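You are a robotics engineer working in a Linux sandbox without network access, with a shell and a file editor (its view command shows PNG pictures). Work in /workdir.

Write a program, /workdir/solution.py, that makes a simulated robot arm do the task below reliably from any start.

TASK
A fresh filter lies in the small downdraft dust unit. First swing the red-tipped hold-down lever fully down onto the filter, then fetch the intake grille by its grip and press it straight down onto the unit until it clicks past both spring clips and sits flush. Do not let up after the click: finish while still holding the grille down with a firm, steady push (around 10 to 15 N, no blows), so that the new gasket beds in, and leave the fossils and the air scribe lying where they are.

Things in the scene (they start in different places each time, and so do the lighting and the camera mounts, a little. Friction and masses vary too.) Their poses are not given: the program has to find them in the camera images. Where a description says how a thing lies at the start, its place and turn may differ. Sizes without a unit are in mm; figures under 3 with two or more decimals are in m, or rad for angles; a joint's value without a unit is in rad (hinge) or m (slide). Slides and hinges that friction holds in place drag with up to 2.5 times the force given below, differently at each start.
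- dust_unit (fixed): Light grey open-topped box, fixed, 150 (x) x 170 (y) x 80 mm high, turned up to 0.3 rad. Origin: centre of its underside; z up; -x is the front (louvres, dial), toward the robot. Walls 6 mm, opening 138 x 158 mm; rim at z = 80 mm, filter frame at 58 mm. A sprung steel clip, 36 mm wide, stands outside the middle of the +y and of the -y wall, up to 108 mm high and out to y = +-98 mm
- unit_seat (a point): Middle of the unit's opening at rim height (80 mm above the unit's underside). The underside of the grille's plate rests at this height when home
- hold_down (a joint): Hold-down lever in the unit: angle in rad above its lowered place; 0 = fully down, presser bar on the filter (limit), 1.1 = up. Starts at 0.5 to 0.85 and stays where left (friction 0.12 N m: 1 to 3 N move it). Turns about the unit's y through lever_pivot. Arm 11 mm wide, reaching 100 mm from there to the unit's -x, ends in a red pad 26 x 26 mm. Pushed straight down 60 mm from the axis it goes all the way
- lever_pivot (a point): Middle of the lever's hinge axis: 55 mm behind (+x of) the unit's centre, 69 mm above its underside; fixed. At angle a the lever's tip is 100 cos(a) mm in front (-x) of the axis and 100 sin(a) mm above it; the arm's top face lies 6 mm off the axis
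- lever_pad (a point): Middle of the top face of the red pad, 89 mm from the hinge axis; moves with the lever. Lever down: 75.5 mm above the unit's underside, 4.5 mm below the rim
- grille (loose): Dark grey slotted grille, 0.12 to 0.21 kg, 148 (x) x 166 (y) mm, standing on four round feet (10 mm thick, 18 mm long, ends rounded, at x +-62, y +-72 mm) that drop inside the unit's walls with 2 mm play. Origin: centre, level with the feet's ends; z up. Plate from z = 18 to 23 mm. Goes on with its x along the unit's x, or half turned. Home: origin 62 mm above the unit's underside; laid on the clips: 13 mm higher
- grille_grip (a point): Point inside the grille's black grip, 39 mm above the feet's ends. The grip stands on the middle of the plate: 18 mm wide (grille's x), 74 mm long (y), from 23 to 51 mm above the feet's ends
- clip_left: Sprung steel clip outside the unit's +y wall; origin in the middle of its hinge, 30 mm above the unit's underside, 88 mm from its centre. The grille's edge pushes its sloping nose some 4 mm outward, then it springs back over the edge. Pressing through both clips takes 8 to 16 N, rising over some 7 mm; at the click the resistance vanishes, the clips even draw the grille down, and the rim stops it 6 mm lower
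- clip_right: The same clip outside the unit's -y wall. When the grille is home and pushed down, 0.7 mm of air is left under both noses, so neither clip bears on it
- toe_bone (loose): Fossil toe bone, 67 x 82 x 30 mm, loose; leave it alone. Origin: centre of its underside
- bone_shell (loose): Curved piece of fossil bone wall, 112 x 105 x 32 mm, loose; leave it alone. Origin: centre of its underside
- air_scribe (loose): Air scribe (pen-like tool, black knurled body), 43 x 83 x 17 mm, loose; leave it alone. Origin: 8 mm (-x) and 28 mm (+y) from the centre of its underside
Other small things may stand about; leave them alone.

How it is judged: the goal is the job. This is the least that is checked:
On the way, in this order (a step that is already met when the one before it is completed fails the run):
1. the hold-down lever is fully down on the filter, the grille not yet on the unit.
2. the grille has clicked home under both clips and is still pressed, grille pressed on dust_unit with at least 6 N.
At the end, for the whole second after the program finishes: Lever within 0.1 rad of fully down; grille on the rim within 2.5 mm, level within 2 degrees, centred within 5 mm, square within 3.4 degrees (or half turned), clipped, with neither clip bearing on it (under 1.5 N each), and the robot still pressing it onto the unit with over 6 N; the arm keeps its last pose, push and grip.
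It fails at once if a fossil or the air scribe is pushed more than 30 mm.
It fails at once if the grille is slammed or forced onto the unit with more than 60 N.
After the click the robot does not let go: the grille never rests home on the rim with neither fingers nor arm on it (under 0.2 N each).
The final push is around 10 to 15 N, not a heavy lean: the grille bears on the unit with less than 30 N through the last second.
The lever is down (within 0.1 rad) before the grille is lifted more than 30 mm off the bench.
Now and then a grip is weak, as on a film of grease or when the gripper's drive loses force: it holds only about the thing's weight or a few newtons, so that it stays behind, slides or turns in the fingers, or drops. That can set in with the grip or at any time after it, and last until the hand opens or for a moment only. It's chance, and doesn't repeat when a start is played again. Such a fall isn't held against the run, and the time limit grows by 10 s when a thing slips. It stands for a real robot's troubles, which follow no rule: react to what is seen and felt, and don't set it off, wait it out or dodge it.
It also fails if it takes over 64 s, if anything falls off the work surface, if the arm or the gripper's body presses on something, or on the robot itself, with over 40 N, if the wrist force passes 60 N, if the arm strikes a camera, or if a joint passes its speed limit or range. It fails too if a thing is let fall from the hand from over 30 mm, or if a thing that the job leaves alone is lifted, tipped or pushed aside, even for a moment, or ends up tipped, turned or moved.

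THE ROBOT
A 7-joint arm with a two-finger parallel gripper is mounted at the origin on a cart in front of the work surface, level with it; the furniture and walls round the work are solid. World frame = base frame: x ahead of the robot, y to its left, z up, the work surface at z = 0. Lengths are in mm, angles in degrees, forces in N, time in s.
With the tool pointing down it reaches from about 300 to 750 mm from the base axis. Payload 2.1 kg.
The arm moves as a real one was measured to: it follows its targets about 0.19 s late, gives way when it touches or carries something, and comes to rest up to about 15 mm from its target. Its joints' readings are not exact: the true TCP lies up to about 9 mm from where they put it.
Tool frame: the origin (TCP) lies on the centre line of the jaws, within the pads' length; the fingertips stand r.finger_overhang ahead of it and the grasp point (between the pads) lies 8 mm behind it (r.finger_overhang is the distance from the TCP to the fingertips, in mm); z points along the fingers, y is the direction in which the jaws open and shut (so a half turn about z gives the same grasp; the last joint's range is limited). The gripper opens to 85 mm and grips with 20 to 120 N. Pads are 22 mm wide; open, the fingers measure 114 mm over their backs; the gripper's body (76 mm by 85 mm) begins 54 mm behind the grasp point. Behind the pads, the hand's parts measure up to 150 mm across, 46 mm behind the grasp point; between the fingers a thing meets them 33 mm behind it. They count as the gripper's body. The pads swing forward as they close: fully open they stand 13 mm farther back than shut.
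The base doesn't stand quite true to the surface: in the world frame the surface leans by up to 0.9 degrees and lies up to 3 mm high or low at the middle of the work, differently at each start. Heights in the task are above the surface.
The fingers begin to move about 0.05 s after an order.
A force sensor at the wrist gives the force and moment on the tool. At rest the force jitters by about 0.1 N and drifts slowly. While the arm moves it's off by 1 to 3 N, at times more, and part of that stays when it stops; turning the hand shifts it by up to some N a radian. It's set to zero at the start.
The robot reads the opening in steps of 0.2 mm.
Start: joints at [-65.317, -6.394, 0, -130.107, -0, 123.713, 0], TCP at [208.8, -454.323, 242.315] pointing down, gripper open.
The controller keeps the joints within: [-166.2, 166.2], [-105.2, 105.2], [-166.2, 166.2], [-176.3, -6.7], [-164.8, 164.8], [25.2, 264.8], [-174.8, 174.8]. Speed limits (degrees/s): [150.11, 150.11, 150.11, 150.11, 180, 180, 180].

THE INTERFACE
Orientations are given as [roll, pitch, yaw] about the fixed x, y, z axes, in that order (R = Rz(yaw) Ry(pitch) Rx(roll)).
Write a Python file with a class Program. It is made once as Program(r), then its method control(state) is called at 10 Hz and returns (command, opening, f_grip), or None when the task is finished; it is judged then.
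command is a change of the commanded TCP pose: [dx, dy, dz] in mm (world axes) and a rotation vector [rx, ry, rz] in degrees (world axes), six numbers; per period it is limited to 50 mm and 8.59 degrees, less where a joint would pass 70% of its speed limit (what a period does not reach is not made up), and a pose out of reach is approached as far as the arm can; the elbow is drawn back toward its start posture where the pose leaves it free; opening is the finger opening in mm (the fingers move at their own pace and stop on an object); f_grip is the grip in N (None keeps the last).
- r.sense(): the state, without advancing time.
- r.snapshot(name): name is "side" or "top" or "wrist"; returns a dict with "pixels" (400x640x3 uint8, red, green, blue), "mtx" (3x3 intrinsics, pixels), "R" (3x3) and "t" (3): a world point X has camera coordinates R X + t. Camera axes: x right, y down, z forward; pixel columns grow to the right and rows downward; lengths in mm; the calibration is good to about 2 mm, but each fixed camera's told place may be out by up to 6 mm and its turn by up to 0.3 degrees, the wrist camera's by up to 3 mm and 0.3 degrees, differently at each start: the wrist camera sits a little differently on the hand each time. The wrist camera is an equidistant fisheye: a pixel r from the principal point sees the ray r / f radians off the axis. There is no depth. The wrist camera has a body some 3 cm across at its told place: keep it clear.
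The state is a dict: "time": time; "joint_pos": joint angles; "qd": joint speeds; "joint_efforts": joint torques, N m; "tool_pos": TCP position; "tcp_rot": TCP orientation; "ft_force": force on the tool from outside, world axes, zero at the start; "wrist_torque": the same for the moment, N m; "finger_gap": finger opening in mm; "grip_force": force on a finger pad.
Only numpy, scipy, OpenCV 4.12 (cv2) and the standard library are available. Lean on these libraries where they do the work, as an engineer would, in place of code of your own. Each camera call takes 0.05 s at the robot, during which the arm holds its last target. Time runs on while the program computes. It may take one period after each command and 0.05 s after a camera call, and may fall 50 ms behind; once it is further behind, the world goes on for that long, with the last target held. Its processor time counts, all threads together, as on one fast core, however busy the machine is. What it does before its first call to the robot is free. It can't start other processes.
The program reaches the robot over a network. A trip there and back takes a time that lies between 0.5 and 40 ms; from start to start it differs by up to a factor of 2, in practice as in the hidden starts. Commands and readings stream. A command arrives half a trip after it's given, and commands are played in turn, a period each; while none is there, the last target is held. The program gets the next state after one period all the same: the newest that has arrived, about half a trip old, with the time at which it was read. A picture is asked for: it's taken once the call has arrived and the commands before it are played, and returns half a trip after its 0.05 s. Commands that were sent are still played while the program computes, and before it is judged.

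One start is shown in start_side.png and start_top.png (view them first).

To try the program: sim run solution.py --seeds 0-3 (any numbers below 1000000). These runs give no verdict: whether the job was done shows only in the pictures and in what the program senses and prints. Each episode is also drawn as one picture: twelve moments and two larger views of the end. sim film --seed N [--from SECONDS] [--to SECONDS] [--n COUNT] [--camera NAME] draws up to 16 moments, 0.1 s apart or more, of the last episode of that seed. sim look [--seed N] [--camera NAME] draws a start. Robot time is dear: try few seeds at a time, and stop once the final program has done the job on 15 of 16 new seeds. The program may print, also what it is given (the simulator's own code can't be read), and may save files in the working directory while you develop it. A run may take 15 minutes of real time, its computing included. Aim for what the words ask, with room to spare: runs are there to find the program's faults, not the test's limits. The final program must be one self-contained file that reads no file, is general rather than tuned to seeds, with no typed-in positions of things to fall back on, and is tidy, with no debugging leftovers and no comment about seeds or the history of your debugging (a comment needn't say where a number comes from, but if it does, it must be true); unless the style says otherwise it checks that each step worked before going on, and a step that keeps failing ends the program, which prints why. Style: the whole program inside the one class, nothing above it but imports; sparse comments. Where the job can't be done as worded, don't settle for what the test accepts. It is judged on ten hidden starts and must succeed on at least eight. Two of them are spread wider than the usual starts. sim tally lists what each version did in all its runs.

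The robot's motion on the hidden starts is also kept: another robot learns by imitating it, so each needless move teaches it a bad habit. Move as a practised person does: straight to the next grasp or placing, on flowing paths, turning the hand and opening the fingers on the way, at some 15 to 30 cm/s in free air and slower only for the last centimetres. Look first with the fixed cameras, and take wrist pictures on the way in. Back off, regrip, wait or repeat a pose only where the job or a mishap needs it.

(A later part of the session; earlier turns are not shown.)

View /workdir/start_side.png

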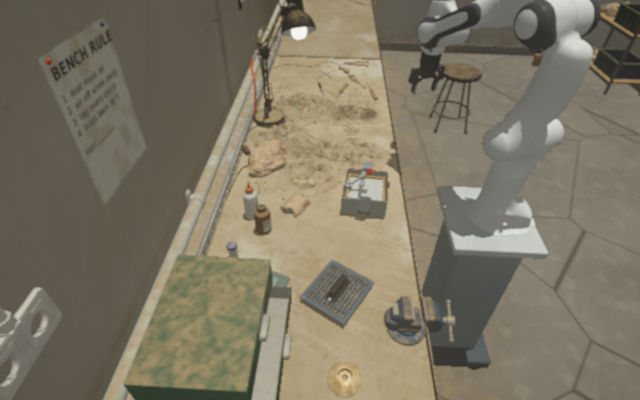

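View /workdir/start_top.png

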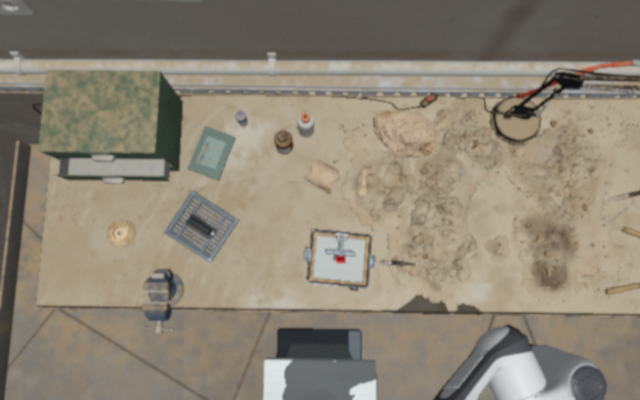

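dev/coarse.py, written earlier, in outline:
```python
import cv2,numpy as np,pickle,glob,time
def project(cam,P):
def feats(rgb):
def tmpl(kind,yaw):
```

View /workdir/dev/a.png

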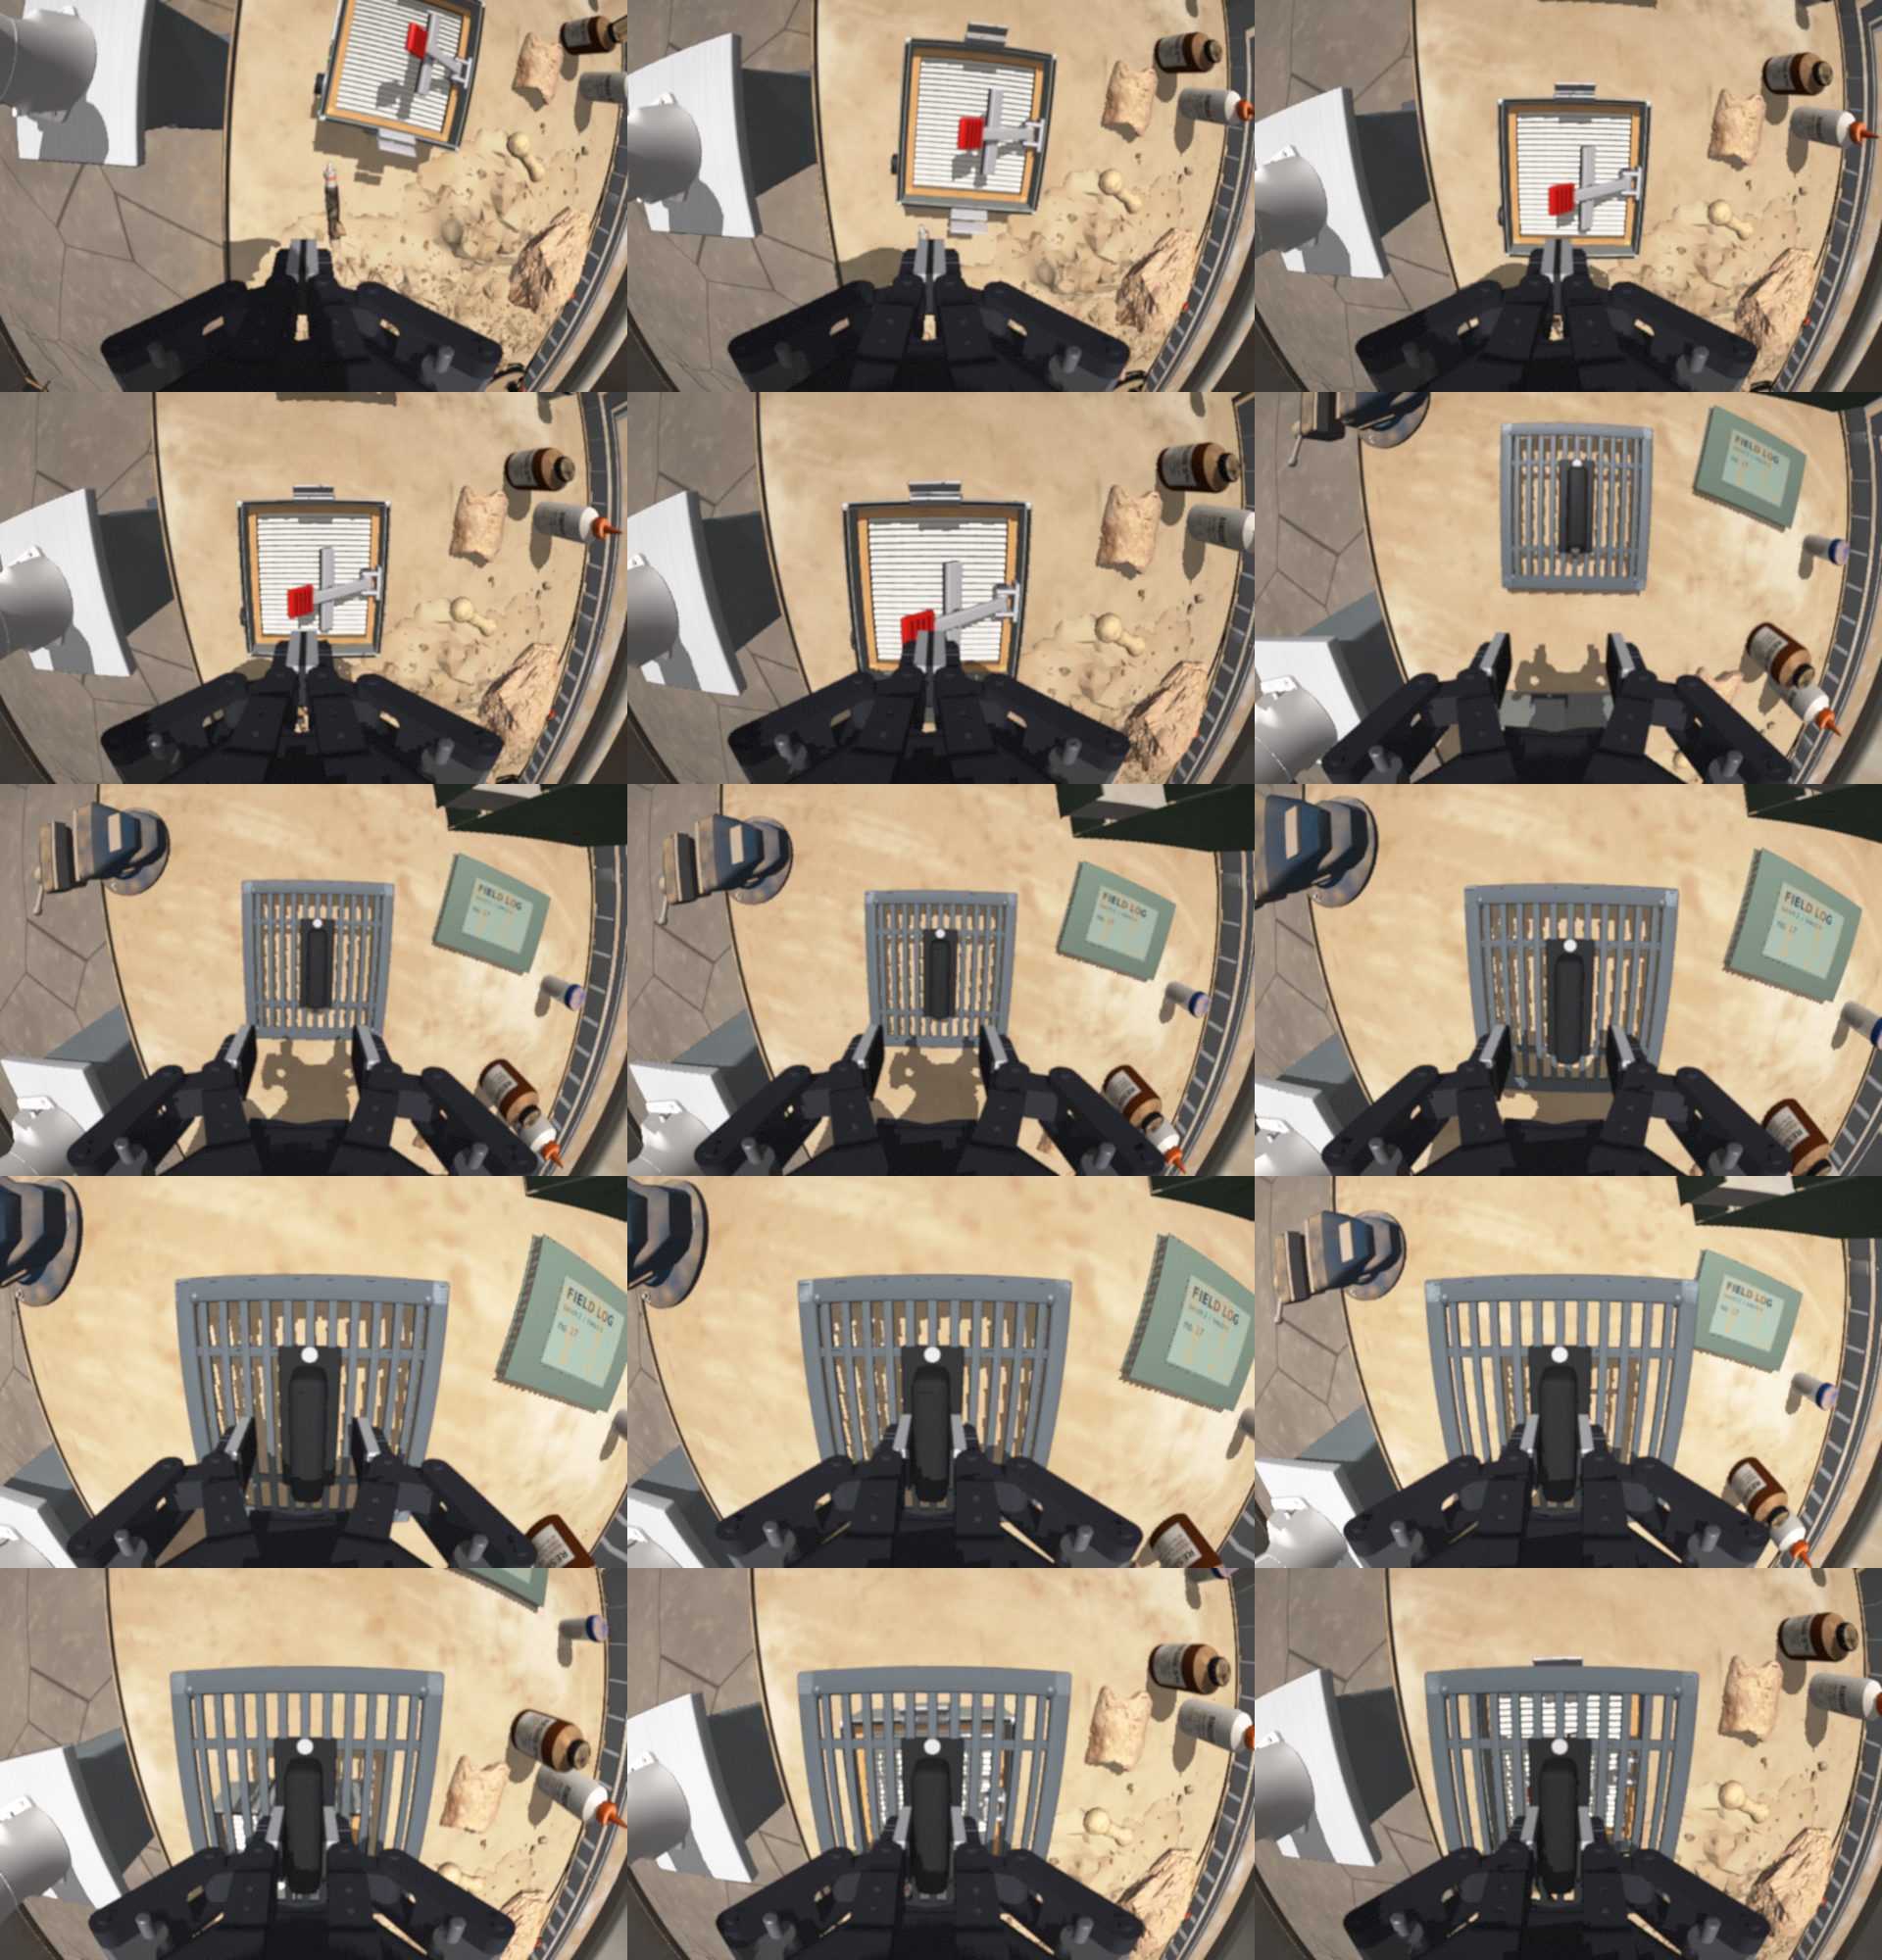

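```bash
cd /workdir; cat > dev/r.py <<'E'
import sys; sys.path.insert(0,'dev')
from coarse import *
log,pics=pickle.load(open(sorted(glob.glob('data/e_*'))[-1],'rb'))
W=[p for p in pics if p['name']=='wrist']
def rect(c,p,z):
    g=np.arange(-110,110,.3); x,y=np.meshgrid(-g,-g,indexing='ij'); a=np.radians(p[2])
    P=np.dstack([p[0]+x*np.cos(a)-y*np.sin(a),p[1]+x*np.sin(a)+y*np.cos(a),x*0+z])
    return cv2.remap(c['pixels'],project(c,P).astype(np.float32),None,cv2.INTER_CUBIC)[...,::-1]
cv2.imwrite('dev/a.png',np.vstack([np.hstack([rect(W[1],(488,0,-6),80),rect(W[3],(488,0,-6),80)]),np.hstack([rect(W[8],(544,300,-6),23),rect(W[9],(544,300,-6),23)])]))
from scipy.spatial.transform import Rotation as Rot
for p in W:
    R=Rot.from_euler('xyz',p['st']['tcp_rot'],degrees=True).as_matrix()
    print(p['st']['time'],(R.T@(-p['R'].T@p['t']-p['st']['tool_pos'])).round(2),Rot.from_matrix(p['R']@R).as_rotvec(degrees=True).round(2))
E
python3 dev/r.py
```

View /workdir/dev/a.png

```text
2.3167 [ -62.91    3.05 -130.85] [ 13.19 -13.39  90.18]
2.775 [ -66.      1.15 -130.84] [ 13.56 -13.67  89.95]
3.225 [ -71.4    -2.49 -131.38] [ 13.37 -13.45  89.5 ]
4.0833 [ -75.     -4.58 -131.15] [ 13.41 -13.41  89.33]
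5.7333 [ -75.05   -4.56 -131.14] [ 13.41 -13.4   89.34]
9.8917 [ -62.86   -3.58 -131.4 ] [ 13.39 -13.44  89.33]
10.3417 [ -70.61   -4.22 -131.28] [ 13.4  -13.46  89.31]
10.9 [ -75.05   -4.47 -131.25] [ 13.4  -13.33  89.35]
12.35 [ -75.05   -4.55 -131.24] [ 13.4  -13.36  89.34]
13.8 [ -75.03   -4.56 -131.19] [ 13.4  -13.4   89.35]
14.6583 [ -75.01   -4.56 -131.18] [ 13.41 -13.4   89.35]
16.3083 [ -75.05   -4.57 -131.17] [ 13.4  -13.4   89.33]
17.5667 [ -87.81   -5.89 -130.56] [ 13.42 -13.52  89.35]
18.0167 [ -83.26   -5.31 -130.68] [ 13.47 -13.51  89.36]
18.875 [ -75.03   -4.57 -131.16] [ 13.4  -13.4   89.33]
```

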